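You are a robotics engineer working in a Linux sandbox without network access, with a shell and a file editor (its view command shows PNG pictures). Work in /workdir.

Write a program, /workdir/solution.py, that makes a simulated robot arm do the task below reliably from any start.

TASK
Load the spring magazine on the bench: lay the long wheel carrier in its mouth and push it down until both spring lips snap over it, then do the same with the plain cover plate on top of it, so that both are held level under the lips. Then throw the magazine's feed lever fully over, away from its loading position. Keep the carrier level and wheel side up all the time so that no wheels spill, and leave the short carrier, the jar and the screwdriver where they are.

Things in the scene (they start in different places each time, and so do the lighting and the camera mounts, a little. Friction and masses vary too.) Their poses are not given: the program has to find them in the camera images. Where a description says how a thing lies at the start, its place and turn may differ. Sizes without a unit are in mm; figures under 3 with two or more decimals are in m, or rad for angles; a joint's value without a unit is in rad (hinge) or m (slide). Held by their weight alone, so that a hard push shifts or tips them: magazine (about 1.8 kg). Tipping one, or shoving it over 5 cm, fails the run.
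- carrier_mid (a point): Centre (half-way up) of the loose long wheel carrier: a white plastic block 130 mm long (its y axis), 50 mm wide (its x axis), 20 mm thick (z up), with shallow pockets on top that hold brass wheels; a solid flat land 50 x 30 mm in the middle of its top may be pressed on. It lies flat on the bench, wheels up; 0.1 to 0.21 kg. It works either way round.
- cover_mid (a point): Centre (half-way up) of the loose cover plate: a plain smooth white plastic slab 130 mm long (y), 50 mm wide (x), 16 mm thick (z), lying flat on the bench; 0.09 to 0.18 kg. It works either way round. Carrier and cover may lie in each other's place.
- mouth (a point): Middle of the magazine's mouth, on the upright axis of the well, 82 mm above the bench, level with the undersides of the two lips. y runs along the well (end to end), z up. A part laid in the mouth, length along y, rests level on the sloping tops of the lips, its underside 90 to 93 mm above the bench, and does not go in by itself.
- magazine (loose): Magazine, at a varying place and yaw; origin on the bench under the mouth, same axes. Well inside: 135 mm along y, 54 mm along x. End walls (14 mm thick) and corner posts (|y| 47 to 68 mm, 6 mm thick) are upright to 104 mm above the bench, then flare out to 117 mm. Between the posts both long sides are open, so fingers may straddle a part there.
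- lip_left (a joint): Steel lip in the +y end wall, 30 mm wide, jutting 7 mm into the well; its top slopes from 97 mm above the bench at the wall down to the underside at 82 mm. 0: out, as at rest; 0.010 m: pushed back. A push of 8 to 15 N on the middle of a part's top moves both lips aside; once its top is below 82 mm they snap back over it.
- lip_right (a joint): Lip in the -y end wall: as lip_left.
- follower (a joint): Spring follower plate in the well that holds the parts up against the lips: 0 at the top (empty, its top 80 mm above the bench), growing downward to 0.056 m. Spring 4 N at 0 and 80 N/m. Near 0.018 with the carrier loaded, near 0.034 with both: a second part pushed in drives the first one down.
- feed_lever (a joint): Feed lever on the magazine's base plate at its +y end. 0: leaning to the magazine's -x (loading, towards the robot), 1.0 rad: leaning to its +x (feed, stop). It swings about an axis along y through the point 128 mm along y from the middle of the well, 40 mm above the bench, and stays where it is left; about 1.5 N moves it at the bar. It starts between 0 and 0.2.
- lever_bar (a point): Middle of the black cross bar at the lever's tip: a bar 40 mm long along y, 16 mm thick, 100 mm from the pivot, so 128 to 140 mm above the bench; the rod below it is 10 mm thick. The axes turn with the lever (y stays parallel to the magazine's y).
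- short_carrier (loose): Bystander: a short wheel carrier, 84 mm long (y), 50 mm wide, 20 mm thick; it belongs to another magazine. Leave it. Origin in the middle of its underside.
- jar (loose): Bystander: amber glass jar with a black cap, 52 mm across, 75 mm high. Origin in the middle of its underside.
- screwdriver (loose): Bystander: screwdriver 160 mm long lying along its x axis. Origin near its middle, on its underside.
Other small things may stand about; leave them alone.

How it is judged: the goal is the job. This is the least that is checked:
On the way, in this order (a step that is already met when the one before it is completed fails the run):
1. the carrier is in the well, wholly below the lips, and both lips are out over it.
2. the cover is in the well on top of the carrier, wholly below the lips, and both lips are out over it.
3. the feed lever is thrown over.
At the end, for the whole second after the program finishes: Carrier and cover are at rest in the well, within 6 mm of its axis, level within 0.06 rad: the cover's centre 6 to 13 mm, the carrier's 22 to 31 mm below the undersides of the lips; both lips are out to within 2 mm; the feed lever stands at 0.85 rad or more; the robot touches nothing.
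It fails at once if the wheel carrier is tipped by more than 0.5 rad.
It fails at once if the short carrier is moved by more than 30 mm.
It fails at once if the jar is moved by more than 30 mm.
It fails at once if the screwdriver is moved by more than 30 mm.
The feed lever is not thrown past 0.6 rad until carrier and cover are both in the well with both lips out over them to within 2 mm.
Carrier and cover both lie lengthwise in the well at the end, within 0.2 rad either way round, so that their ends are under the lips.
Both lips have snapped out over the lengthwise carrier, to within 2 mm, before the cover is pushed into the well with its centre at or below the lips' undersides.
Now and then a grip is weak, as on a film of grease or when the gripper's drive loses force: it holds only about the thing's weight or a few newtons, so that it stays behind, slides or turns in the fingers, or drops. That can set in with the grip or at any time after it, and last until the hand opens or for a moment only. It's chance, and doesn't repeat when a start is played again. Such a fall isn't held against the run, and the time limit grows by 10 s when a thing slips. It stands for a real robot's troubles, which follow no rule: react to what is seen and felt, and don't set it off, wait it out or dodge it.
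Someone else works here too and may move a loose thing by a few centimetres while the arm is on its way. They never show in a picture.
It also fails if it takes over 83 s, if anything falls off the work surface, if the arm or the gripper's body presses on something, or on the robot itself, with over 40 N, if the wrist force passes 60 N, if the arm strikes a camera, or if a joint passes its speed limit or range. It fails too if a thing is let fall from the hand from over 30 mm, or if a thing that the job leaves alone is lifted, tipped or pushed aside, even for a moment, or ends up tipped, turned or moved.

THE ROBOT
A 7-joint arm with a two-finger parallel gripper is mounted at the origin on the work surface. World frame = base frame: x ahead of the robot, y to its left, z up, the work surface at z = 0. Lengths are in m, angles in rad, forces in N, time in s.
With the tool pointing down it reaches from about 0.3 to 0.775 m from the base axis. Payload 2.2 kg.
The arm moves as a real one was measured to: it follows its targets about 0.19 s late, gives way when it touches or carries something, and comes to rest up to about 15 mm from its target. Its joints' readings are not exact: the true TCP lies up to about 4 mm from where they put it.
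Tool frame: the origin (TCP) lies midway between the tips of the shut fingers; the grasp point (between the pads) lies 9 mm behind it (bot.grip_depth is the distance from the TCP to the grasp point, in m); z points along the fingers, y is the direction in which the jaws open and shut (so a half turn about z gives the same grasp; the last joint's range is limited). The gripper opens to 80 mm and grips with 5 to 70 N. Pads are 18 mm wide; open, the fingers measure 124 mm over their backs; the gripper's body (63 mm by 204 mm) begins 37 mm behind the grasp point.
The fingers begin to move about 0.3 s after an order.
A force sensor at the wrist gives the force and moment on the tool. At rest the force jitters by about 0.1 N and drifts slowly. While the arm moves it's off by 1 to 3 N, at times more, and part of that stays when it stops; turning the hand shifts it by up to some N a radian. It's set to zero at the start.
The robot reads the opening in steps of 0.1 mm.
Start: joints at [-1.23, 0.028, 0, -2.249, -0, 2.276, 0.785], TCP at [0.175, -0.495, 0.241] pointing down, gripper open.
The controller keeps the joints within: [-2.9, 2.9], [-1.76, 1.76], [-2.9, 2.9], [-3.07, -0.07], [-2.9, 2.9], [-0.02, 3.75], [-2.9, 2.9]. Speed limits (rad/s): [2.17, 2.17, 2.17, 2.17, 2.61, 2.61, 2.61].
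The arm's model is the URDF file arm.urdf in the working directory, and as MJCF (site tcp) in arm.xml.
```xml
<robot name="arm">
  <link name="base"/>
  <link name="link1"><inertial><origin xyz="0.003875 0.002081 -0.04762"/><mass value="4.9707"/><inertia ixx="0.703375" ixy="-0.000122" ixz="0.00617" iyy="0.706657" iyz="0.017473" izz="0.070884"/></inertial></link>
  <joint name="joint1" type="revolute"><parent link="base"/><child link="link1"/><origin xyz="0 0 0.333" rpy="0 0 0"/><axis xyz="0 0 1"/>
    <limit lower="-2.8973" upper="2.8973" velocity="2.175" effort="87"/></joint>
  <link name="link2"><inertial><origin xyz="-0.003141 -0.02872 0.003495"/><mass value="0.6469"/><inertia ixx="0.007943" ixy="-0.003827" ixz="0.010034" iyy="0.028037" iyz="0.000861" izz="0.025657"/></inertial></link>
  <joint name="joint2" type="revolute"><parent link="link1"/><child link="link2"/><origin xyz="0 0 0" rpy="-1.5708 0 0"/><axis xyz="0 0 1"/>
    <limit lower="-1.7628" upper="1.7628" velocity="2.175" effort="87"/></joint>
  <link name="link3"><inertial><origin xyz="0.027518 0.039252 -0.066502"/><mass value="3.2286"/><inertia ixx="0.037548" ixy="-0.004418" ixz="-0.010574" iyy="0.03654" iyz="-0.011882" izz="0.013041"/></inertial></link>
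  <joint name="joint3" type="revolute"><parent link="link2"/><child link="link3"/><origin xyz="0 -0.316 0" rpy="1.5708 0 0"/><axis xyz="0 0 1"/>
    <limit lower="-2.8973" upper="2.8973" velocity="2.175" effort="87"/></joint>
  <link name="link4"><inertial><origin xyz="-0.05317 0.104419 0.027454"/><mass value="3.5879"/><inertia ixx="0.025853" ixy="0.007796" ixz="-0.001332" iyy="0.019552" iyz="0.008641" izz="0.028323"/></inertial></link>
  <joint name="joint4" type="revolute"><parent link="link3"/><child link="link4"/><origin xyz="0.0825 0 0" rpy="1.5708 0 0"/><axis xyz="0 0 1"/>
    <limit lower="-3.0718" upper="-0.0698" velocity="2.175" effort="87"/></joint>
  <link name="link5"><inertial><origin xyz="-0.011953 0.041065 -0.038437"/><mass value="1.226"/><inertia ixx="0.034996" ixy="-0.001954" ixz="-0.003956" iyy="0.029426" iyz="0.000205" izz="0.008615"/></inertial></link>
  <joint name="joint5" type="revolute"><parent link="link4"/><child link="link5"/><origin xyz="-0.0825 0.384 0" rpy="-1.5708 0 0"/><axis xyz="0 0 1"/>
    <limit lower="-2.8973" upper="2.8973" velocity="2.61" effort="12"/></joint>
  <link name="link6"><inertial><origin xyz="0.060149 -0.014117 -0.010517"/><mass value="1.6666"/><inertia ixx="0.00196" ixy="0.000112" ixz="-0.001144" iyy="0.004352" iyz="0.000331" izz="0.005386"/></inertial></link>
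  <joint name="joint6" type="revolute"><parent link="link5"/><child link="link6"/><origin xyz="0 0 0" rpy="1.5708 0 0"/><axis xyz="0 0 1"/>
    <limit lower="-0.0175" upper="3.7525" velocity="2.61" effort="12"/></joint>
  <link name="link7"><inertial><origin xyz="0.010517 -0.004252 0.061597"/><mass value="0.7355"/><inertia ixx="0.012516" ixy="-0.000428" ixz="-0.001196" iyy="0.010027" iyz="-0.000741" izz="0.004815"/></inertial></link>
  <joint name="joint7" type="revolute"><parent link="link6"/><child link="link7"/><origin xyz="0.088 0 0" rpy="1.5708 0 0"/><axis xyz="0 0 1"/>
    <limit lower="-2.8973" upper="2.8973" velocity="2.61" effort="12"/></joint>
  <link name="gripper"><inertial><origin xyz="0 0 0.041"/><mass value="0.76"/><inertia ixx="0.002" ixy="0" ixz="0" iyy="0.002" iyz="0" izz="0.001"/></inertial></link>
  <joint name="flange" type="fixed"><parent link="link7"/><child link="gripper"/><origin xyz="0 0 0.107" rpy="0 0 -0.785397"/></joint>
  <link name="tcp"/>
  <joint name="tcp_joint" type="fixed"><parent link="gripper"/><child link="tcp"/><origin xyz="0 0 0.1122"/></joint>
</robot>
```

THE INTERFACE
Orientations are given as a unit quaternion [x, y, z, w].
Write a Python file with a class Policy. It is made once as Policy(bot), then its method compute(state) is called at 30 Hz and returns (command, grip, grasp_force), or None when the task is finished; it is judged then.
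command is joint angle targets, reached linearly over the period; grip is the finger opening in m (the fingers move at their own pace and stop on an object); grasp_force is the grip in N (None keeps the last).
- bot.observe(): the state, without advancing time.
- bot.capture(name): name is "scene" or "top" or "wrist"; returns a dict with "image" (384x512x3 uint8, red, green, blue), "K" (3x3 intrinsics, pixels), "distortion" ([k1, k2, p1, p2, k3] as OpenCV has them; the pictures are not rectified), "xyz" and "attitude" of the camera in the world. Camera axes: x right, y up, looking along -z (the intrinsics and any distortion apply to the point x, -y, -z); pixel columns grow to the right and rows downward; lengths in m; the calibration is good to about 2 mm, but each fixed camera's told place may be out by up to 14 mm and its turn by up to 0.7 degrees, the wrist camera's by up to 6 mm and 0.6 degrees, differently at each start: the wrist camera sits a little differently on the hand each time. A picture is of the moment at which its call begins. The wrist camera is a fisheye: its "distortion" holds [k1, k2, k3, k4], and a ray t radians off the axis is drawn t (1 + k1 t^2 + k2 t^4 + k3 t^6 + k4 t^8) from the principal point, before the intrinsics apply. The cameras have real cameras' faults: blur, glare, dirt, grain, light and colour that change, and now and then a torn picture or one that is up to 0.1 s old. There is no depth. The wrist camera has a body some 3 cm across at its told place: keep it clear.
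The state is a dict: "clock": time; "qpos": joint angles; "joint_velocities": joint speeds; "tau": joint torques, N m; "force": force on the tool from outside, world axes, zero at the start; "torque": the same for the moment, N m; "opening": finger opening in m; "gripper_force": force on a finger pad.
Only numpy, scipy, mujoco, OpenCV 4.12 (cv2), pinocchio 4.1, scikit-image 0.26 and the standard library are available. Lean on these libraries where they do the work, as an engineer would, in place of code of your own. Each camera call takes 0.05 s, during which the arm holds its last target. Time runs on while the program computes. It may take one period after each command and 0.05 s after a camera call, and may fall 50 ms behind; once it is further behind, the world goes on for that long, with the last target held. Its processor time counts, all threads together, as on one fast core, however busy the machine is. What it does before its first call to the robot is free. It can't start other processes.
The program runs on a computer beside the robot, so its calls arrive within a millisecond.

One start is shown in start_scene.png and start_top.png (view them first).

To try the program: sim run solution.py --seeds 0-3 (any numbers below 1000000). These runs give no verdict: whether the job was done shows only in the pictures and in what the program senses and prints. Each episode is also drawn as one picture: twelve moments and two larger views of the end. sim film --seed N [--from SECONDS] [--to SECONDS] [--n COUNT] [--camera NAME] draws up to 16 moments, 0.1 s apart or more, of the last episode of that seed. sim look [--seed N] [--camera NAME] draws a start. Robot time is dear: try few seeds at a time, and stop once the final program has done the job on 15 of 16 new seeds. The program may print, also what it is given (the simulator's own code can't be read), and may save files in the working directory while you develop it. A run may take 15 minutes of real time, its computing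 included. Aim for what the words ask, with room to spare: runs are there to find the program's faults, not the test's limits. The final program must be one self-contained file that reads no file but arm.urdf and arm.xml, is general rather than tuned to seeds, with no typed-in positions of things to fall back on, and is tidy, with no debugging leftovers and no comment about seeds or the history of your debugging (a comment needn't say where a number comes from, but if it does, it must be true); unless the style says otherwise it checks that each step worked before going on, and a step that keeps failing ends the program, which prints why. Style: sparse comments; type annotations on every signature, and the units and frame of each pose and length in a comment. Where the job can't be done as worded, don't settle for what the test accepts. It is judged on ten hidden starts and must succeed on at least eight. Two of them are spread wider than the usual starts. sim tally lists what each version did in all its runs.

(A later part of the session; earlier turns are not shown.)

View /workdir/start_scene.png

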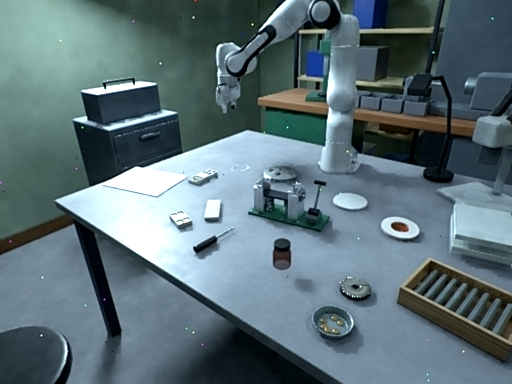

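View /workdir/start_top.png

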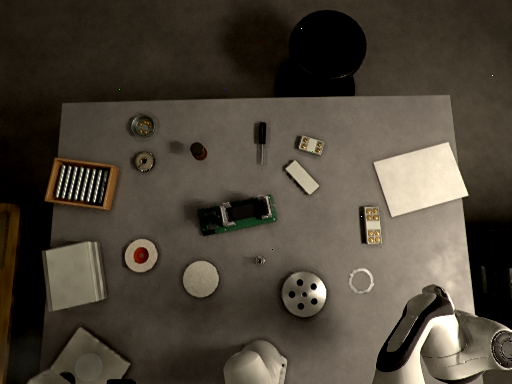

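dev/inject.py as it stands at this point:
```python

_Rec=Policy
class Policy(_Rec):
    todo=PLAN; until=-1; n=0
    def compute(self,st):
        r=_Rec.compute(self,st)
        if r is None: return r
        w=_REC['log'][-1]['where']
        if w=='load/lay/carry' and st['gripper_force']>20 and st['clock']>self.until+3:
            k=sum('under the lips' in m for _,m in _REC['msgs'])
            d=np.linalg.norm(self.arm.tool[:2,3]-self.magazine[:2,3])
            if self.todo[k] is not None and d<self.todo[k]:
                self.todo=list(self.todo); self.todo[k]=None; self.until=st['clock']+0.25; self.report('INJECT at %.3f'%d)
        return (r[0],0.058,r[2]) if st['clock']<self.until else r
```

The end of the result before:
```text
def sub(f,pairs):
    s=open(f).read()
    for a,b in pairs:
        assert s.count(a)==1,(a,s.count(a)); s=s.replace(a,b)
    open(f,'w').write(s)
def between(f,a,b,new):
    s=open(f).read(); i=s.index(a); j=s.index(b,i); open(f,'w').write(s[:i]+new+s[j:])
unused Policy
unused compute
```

```bash
cd /workdir && cat > dev/inject2.py <<'EOF'

_Rec=Policy
class Policy(_Rec):
    todo=PLAN; shift=SHIFT; until=-1
    def compute(self,st):
        r=_Rec.compute(self,st)
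        if r is None: return r
        w=_REC['log'][-1]['where']
        k=sum('under the lips' in m for _,m in _REC['msgs'])
        if w=='load/pick/carry' and self.shift[k] is not None:
            s=self.shift[k]; self.shift=list(self.shift); self.shift[k]=None
            self.magazine=self.magazine@make_pose((s[0],s[1],0),(0,0,s[2])); self.report('SHIFT belief')
        if w=='load/lay/carry' and st['gripper_force']>10 and st['clock']>self.until+3:
            d=np.linalg.norm(self.arm.tool[:2,3]-self.magazine[:2,3])
            if self.todo[k] is not None and d<self.todo[k]:
                self.todo=list(self.todo); self.todo[k]=None; self.until=st['clock']+0.25; self.report('INJECT at %.3f'%d)
        return (r[0],0.058,r[2]) if st['clock']<self.until else r
EOF
(cat dev/trial.py; sed 's/=PLAN/=(0.6,None)/; s/=SHIFT/=(None,(0.025,-0.025,0.1))/' dev/inject2.py) > dev/drop_c.py
(cat dev/trial.py; sed 's/=PLAN/=(None,0.02)/; s/=SHIFT/=((-0.025,0.025,-0.1),None)/' dev/inject2.py) > dev/drop_d.py
sim run dev/drop_c.py --seeds 13; sim run dev/drop_d.py --seeds 21
```

```text
seed 13: ran (59.25 s, 1.57 s of it while the program computed)
  peaks (forces smoothed over 0.04 s; joint_speed as a share of its limit): {'wrist_N': 8.16, 'joint_speed': 0.66}; upsets: ['carrier was moved 32 mm at 4.7 s']
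  printed:
     13.0 s  INJECT at 0.259
     13.7 s  the carrier slipped out of the fingers
     31.6 s  the carrier is under the lips
     37.2 s  SHIFT belief
     49.9 s  the cover is under the lips
     50.7 s  lever -0.00999999999999987
     57.9 s  lever 0.990000000000001
     57.9 s  done
    saved data/r_216802990.pkl
seed 13 drawn, picture: /workdir/pics/film_19_13.png
1 run
seed 21: ran (47.04 s, 1.99 s of it while the program computed)
  peaks (forces smoothed over 0.04 s; joint_speed as a share of its limit): {'wrist_N': 6.7, 'joint_speed': 0.7}
  printed:
     10.6 s  SHIFT belief
     23.5 s  the carrier is under the lips
     31.6 s  INJECT at 0.018
     32.4 s  the cover slipped out of the fingers
     38.0 s  the cover is under the lips
     38.9 s  lever 0.12000000000000025
     45.6 s  lever 1.000000000000001
     45.6 s  done
    saved data/r_216857611.pkl
seed 21 drawn, picture: /workdir/pics/film_20_21.png
1 run
```

View /workdir/pics/film_19_13.png

View /workdir/pics/film_20_21.png

```bash
cd /workdir && python3 dev/sum.py data/r_216802990.pkl data/r_216857611.pkl; sim tally | tail -4
```

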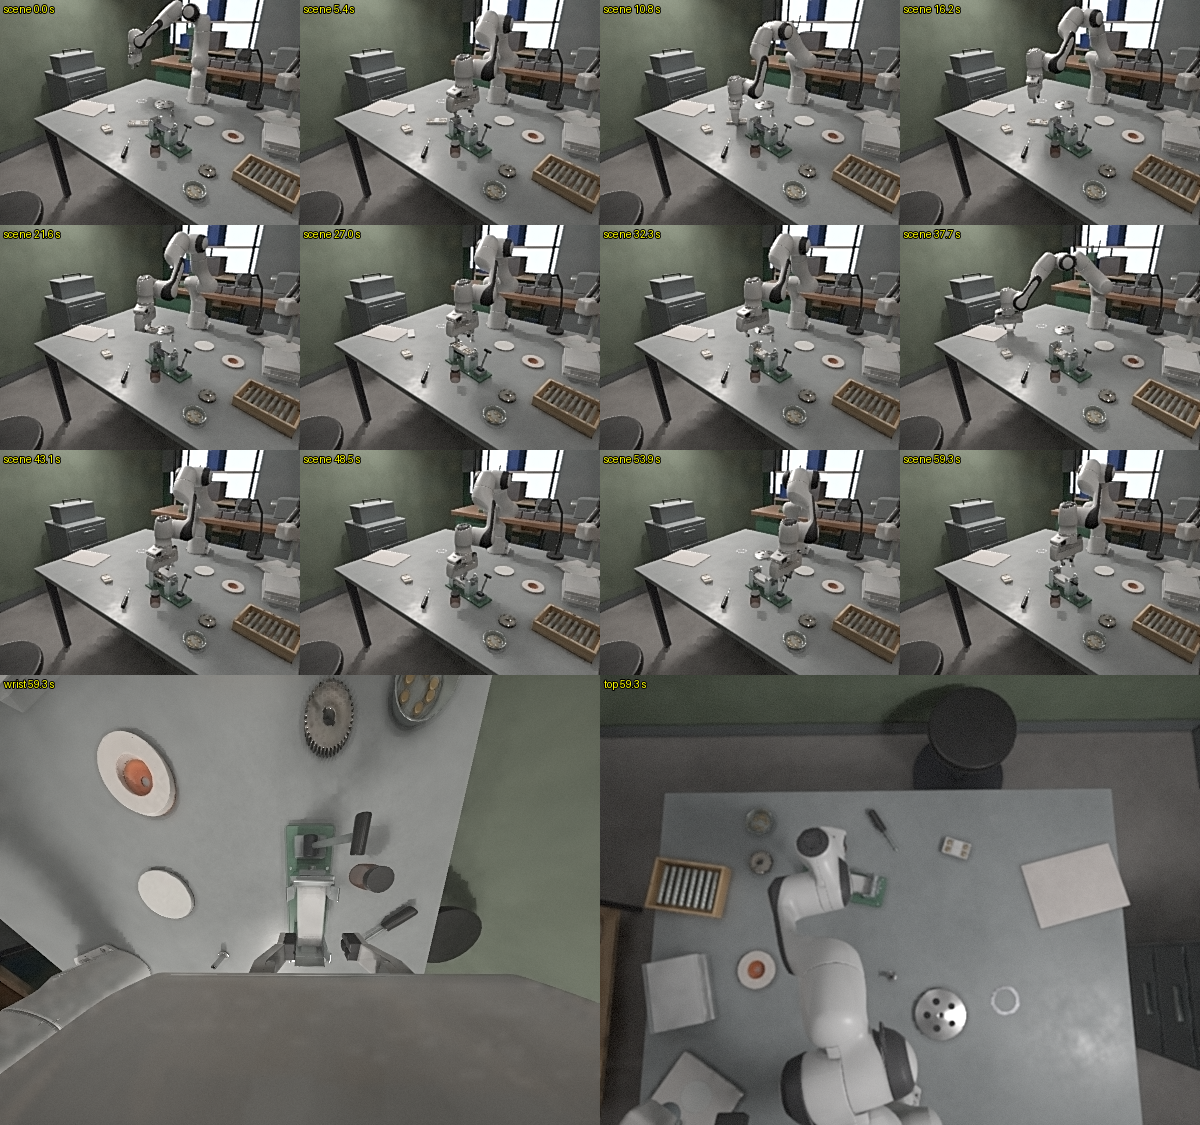

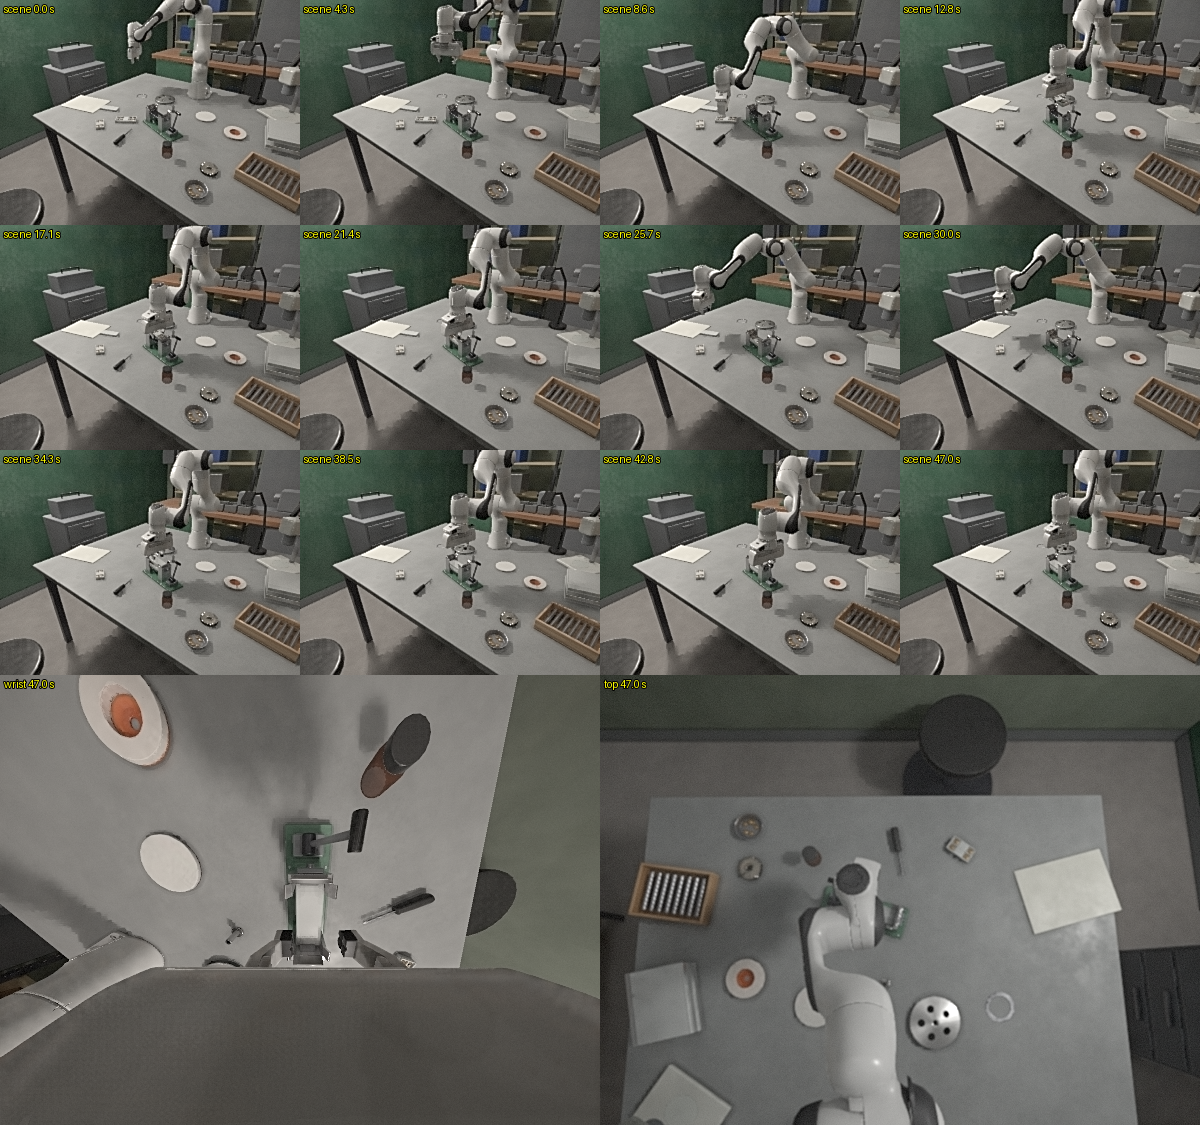

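```text
data/r_216802990.pkl end 57.8 ['INJECT at 0.259', 'the carrier slipped out of the fingers', 'SHIFT belief', 'lever -0.00999999999999987', 'lever 0.990000000000001', 'done']
  mag [625.2 110.8   0.1] yaw -0.189 tilt 0.000 -> [625.5 111.1   0.5] yaw -0.190 tilt 0.000 min sup 0.93 end 25 pads 0.99 fol ['-0.7 1.00']
   2 2.6 spot_part carrier [ 580.6 -120.5   20.0] yaw 0.673 tilt 0.000 sup 0.99 like 5.1
   2 2.6 spot_part cover [ 529.9 -441.9   16.0] yaw 2.466 tilt 0.000 sup 1.00 like 16.7
   4 7.6 track_part carrier [ 562.4 -140.9   23.6] yaw 0.676 tilt 0.000 sup 0.97 like 5.9
   4 7.6 spot_part carrier [ 562.9 -141.9   20.0] yaw 0.676 tilt 0.000 sup 0.97 like 6.4
   5 8.6 track_part carrier [ 562.1 -141.0   23.4] yaw 0.676 tilt 0.000 sup 0.97 like 5.7
   6 9.9 track_part carrier [ 561.7 -140.4   22.1] yaw 0.678 tilt 0.000 sup 0.95 like 5.3
   7 15.1 spot_part carrier [ 570.2 -127.4   20.0] yaw 0.501 tilt 0.000 sup 0.99 like 6.2
   8 16.5 track_part carrier [ 568.0 -126.1   23.6] yaw 0.502 tilt 0.000 sup 0.98 like 6.0
   9 17.8 track_part carrier [ 567.5 -125.3   22.2] yaw 0.504 tilt 0.000 sup 0.93 like 5.0
   10 22.6 spot_in_hand carrier [-0.8  0.6 16.0] yaw -0.001 tilt 0.007 sup 0.67 like 1.1
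   11 26.8 spot_in_magazine carrier [  0.4  -0.2 114.7] yaw 0.001 tilt 0.009 sup 0.94 like 6.3
   12 31.6 is_latched latched [ 1.4  0.1 86.0] yaw 0.003 tilt 0.006 sup 0.97 like 6.6
   13 34.0 track_part cover [ 527.3 -435.3   16.0] yaw 2.473 tilt 0.000 sup 0.94 like 17.9
   14 35.3 track_part cover [ 527.5 -434.0   16.3] yaw 2.485 tilt 0.000 sup 0.83 like 6.2
   15 40.7 spot_in_hand cover [ 0.9 -2.3  8.8] yaw 0.001 tilt 0.014 sup 0.89 like 2.6
   16 41.6 spot_in_hand cover [-0.4  0.6 11.3] yaw -0.004 tilt 0.006 sup 0.79 like 2.5
   17 45.3 spot_in_magazine cover [  0.1   0.5 108.9] yaw -0.016 tilt 0.014 sup 0.99 like 12.0
   18 49.9 is_latched latched [ 1.6  0.0 82.0] yaw 0.003 tilt 0.017 sup 0.99 like 4.0
     F load/lay/carryTrue t 24.6 dur 0.7 min [ 0.3 -0.8 -1.8] max [1.4 0.6 0.6] zmin 98.1
     F load/pushFalse t 27.7 dur 2.2 min [-1.6 -1.1 -1.1] max [2.5 1.1 7.9] zmin 73.2
     F load/pushFalse t 30.1 dur 0.5 min [-2.1 -1.3 -0.3] max [2.7 0.2 4.5] zmin 69.5
     F load/lay/carryTrue t 43.0 dur 0.8 min [ 0.5 -0.9 -2.1] max [ 1.5  0.4 -0.7] zmin 96.2
     F load/pushFalse t 46.2 dur 2.0 min [-0.9 -0.7 -0.5] max [3.0 1.2 9.2] zmin 73.1
     F load/pushFalse t 48.4 dur 0.5 min [-0.9 -0.9 -1.1] max [2.7 0.6 4.4] zmin 72.9
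     F throw_lever/sweep_leverFalse t 53.5 dur 2.2 min [-1.8 -0.9 -1.3] max [1.5 2.1 4.8] zmin 110.4
data/r_216857611.pkl end 45.6 ['SHIFT belief', 'INJECT at 0.018', 'the cover slipped out of the fingers', 'lever 0.12000000000000025', 'lever 1.000000000000001', 'done']
  mag [553.9  18.5   0.0] yaw -0.290 tilt 0.000 -> [554.7  18.9   0.0] yaw -0.292 tilt 0.000 min sup 0.74 end 23 pads 1.00 fol ['-1.6 0.98']
   2 2.6 spot_part carrier [ 623.9 -182.8   20.0] yaw 0.628 tilt 0.000 sup 0.99 like 7.0
   2 2.6 spot_part cover [ 576.7 -395.7   16.0] yaw 0.343 tilt 0.000 sup 1.00 like 10.2
   4 7.4 track_part carrier [ 624.8 -177.0   23.3] yaw 0.627 tilt 0.000 sup 0.97 like 8.1
   5 8.7 track_part carrier [ 624.1 -175.8   22.2] yaw 0.630 tilt 0.000 sup 0.85 like 7.3
   6 13.4 spot_in_hand carrier [ 0.1  0.3 15.9] yaw -0.000 tilt 0.020 sup 0.56 like 1.8
   7 14.4 spot_in_hand carrier [ 0.2  0.2 15.6] yaw 0.003 tilt 0.008 sup 0.69 like 3.0
   8 19.0 spot_in_magazine carrier [ -1.8  -0.5 113.7] yaw -0.001 tilt 0.018 sup 0.89 like 8.7
   9 23.5 is_latched latched [ 1.5  0.2 87.3] yaw 0.001 tilt 0.034 sup 0.97 like 7.3
   10 25.7 track_part cover [ 576.4 -390.4   15.0] yaw 0.348 tilt 0.000 sup 1.00 like 20.0
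   11 27.1 track_part cover [ 575.9 -388.8   15.3] yaw 0.352 tilt 0.000 sup 0.80 like 4.8
   12 32.1 spot_in_hand cover [ 3.0 10.6 11.9] yaw -0.000 tilt 0.198 sup 0.52 like 0.5
   13 33.3 spot_in_magazine cover [ -1.6  -0.9 106.3] yaw -0.011 tilt 0.117 sup 0.95 like 1.3
   14 38.0 is_latched latched [ 2.0  0.2 83.0] yaw 0.001 tilt 0.012 sup 0.90 like 2.5
     F load/lay/carryTrue t 15.8 dur 1.7 min [-2.8 -0.6 -3.1] max [0.9 1.3 2.7] zmin 97.4
     F load/pushFalse t 20.1 dur 1.7 min [-0.6 -1.0 -0.3] max [1.5 0.8 6.1] zmin 73.7
     F load/pushFalse t 22.0 dur 0.5 min [-2.6 -1.3 -0.8] max [0.7 0.8 3.7] zmin 72.3
     F load/pushFalse t 34.8 dur 1.6 min [-1.9 -1.1  0.1] max [0.3 0.6 8.5] zmin 73.8
     F load/pushFalse t 36.5 dur 0.5 min [-3.1 -0.6 -0.3] max [0.9 0.8 4.2] zmin 70.7
     F throw_lever/sweep_leverFalse t 41.3 dur 2.2 min [-4.0 -0.6 -1.1] max [0.8 2.1 6.5] zmin 119.7
version 7, dev/drop_b.py: 1 runs, on seeds 206; peak wrist force 8 N, highest fall 45 mm, largest shift of a thing to be left alone 0 mm
version 8, dev/drop_c.py: 1 runs, on seeds 13; peak wrist force 8 N, highest fall 103 mm, largest shift of a thing to be left alone 0 mm
version 9, dev/drop_d.py: 1 runs, on seeds 21; peak wrist force 7 N, highest fall 38 mm, largest shift of a thing to be left alone 0 mm
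The program as it stands hasn't run.
```

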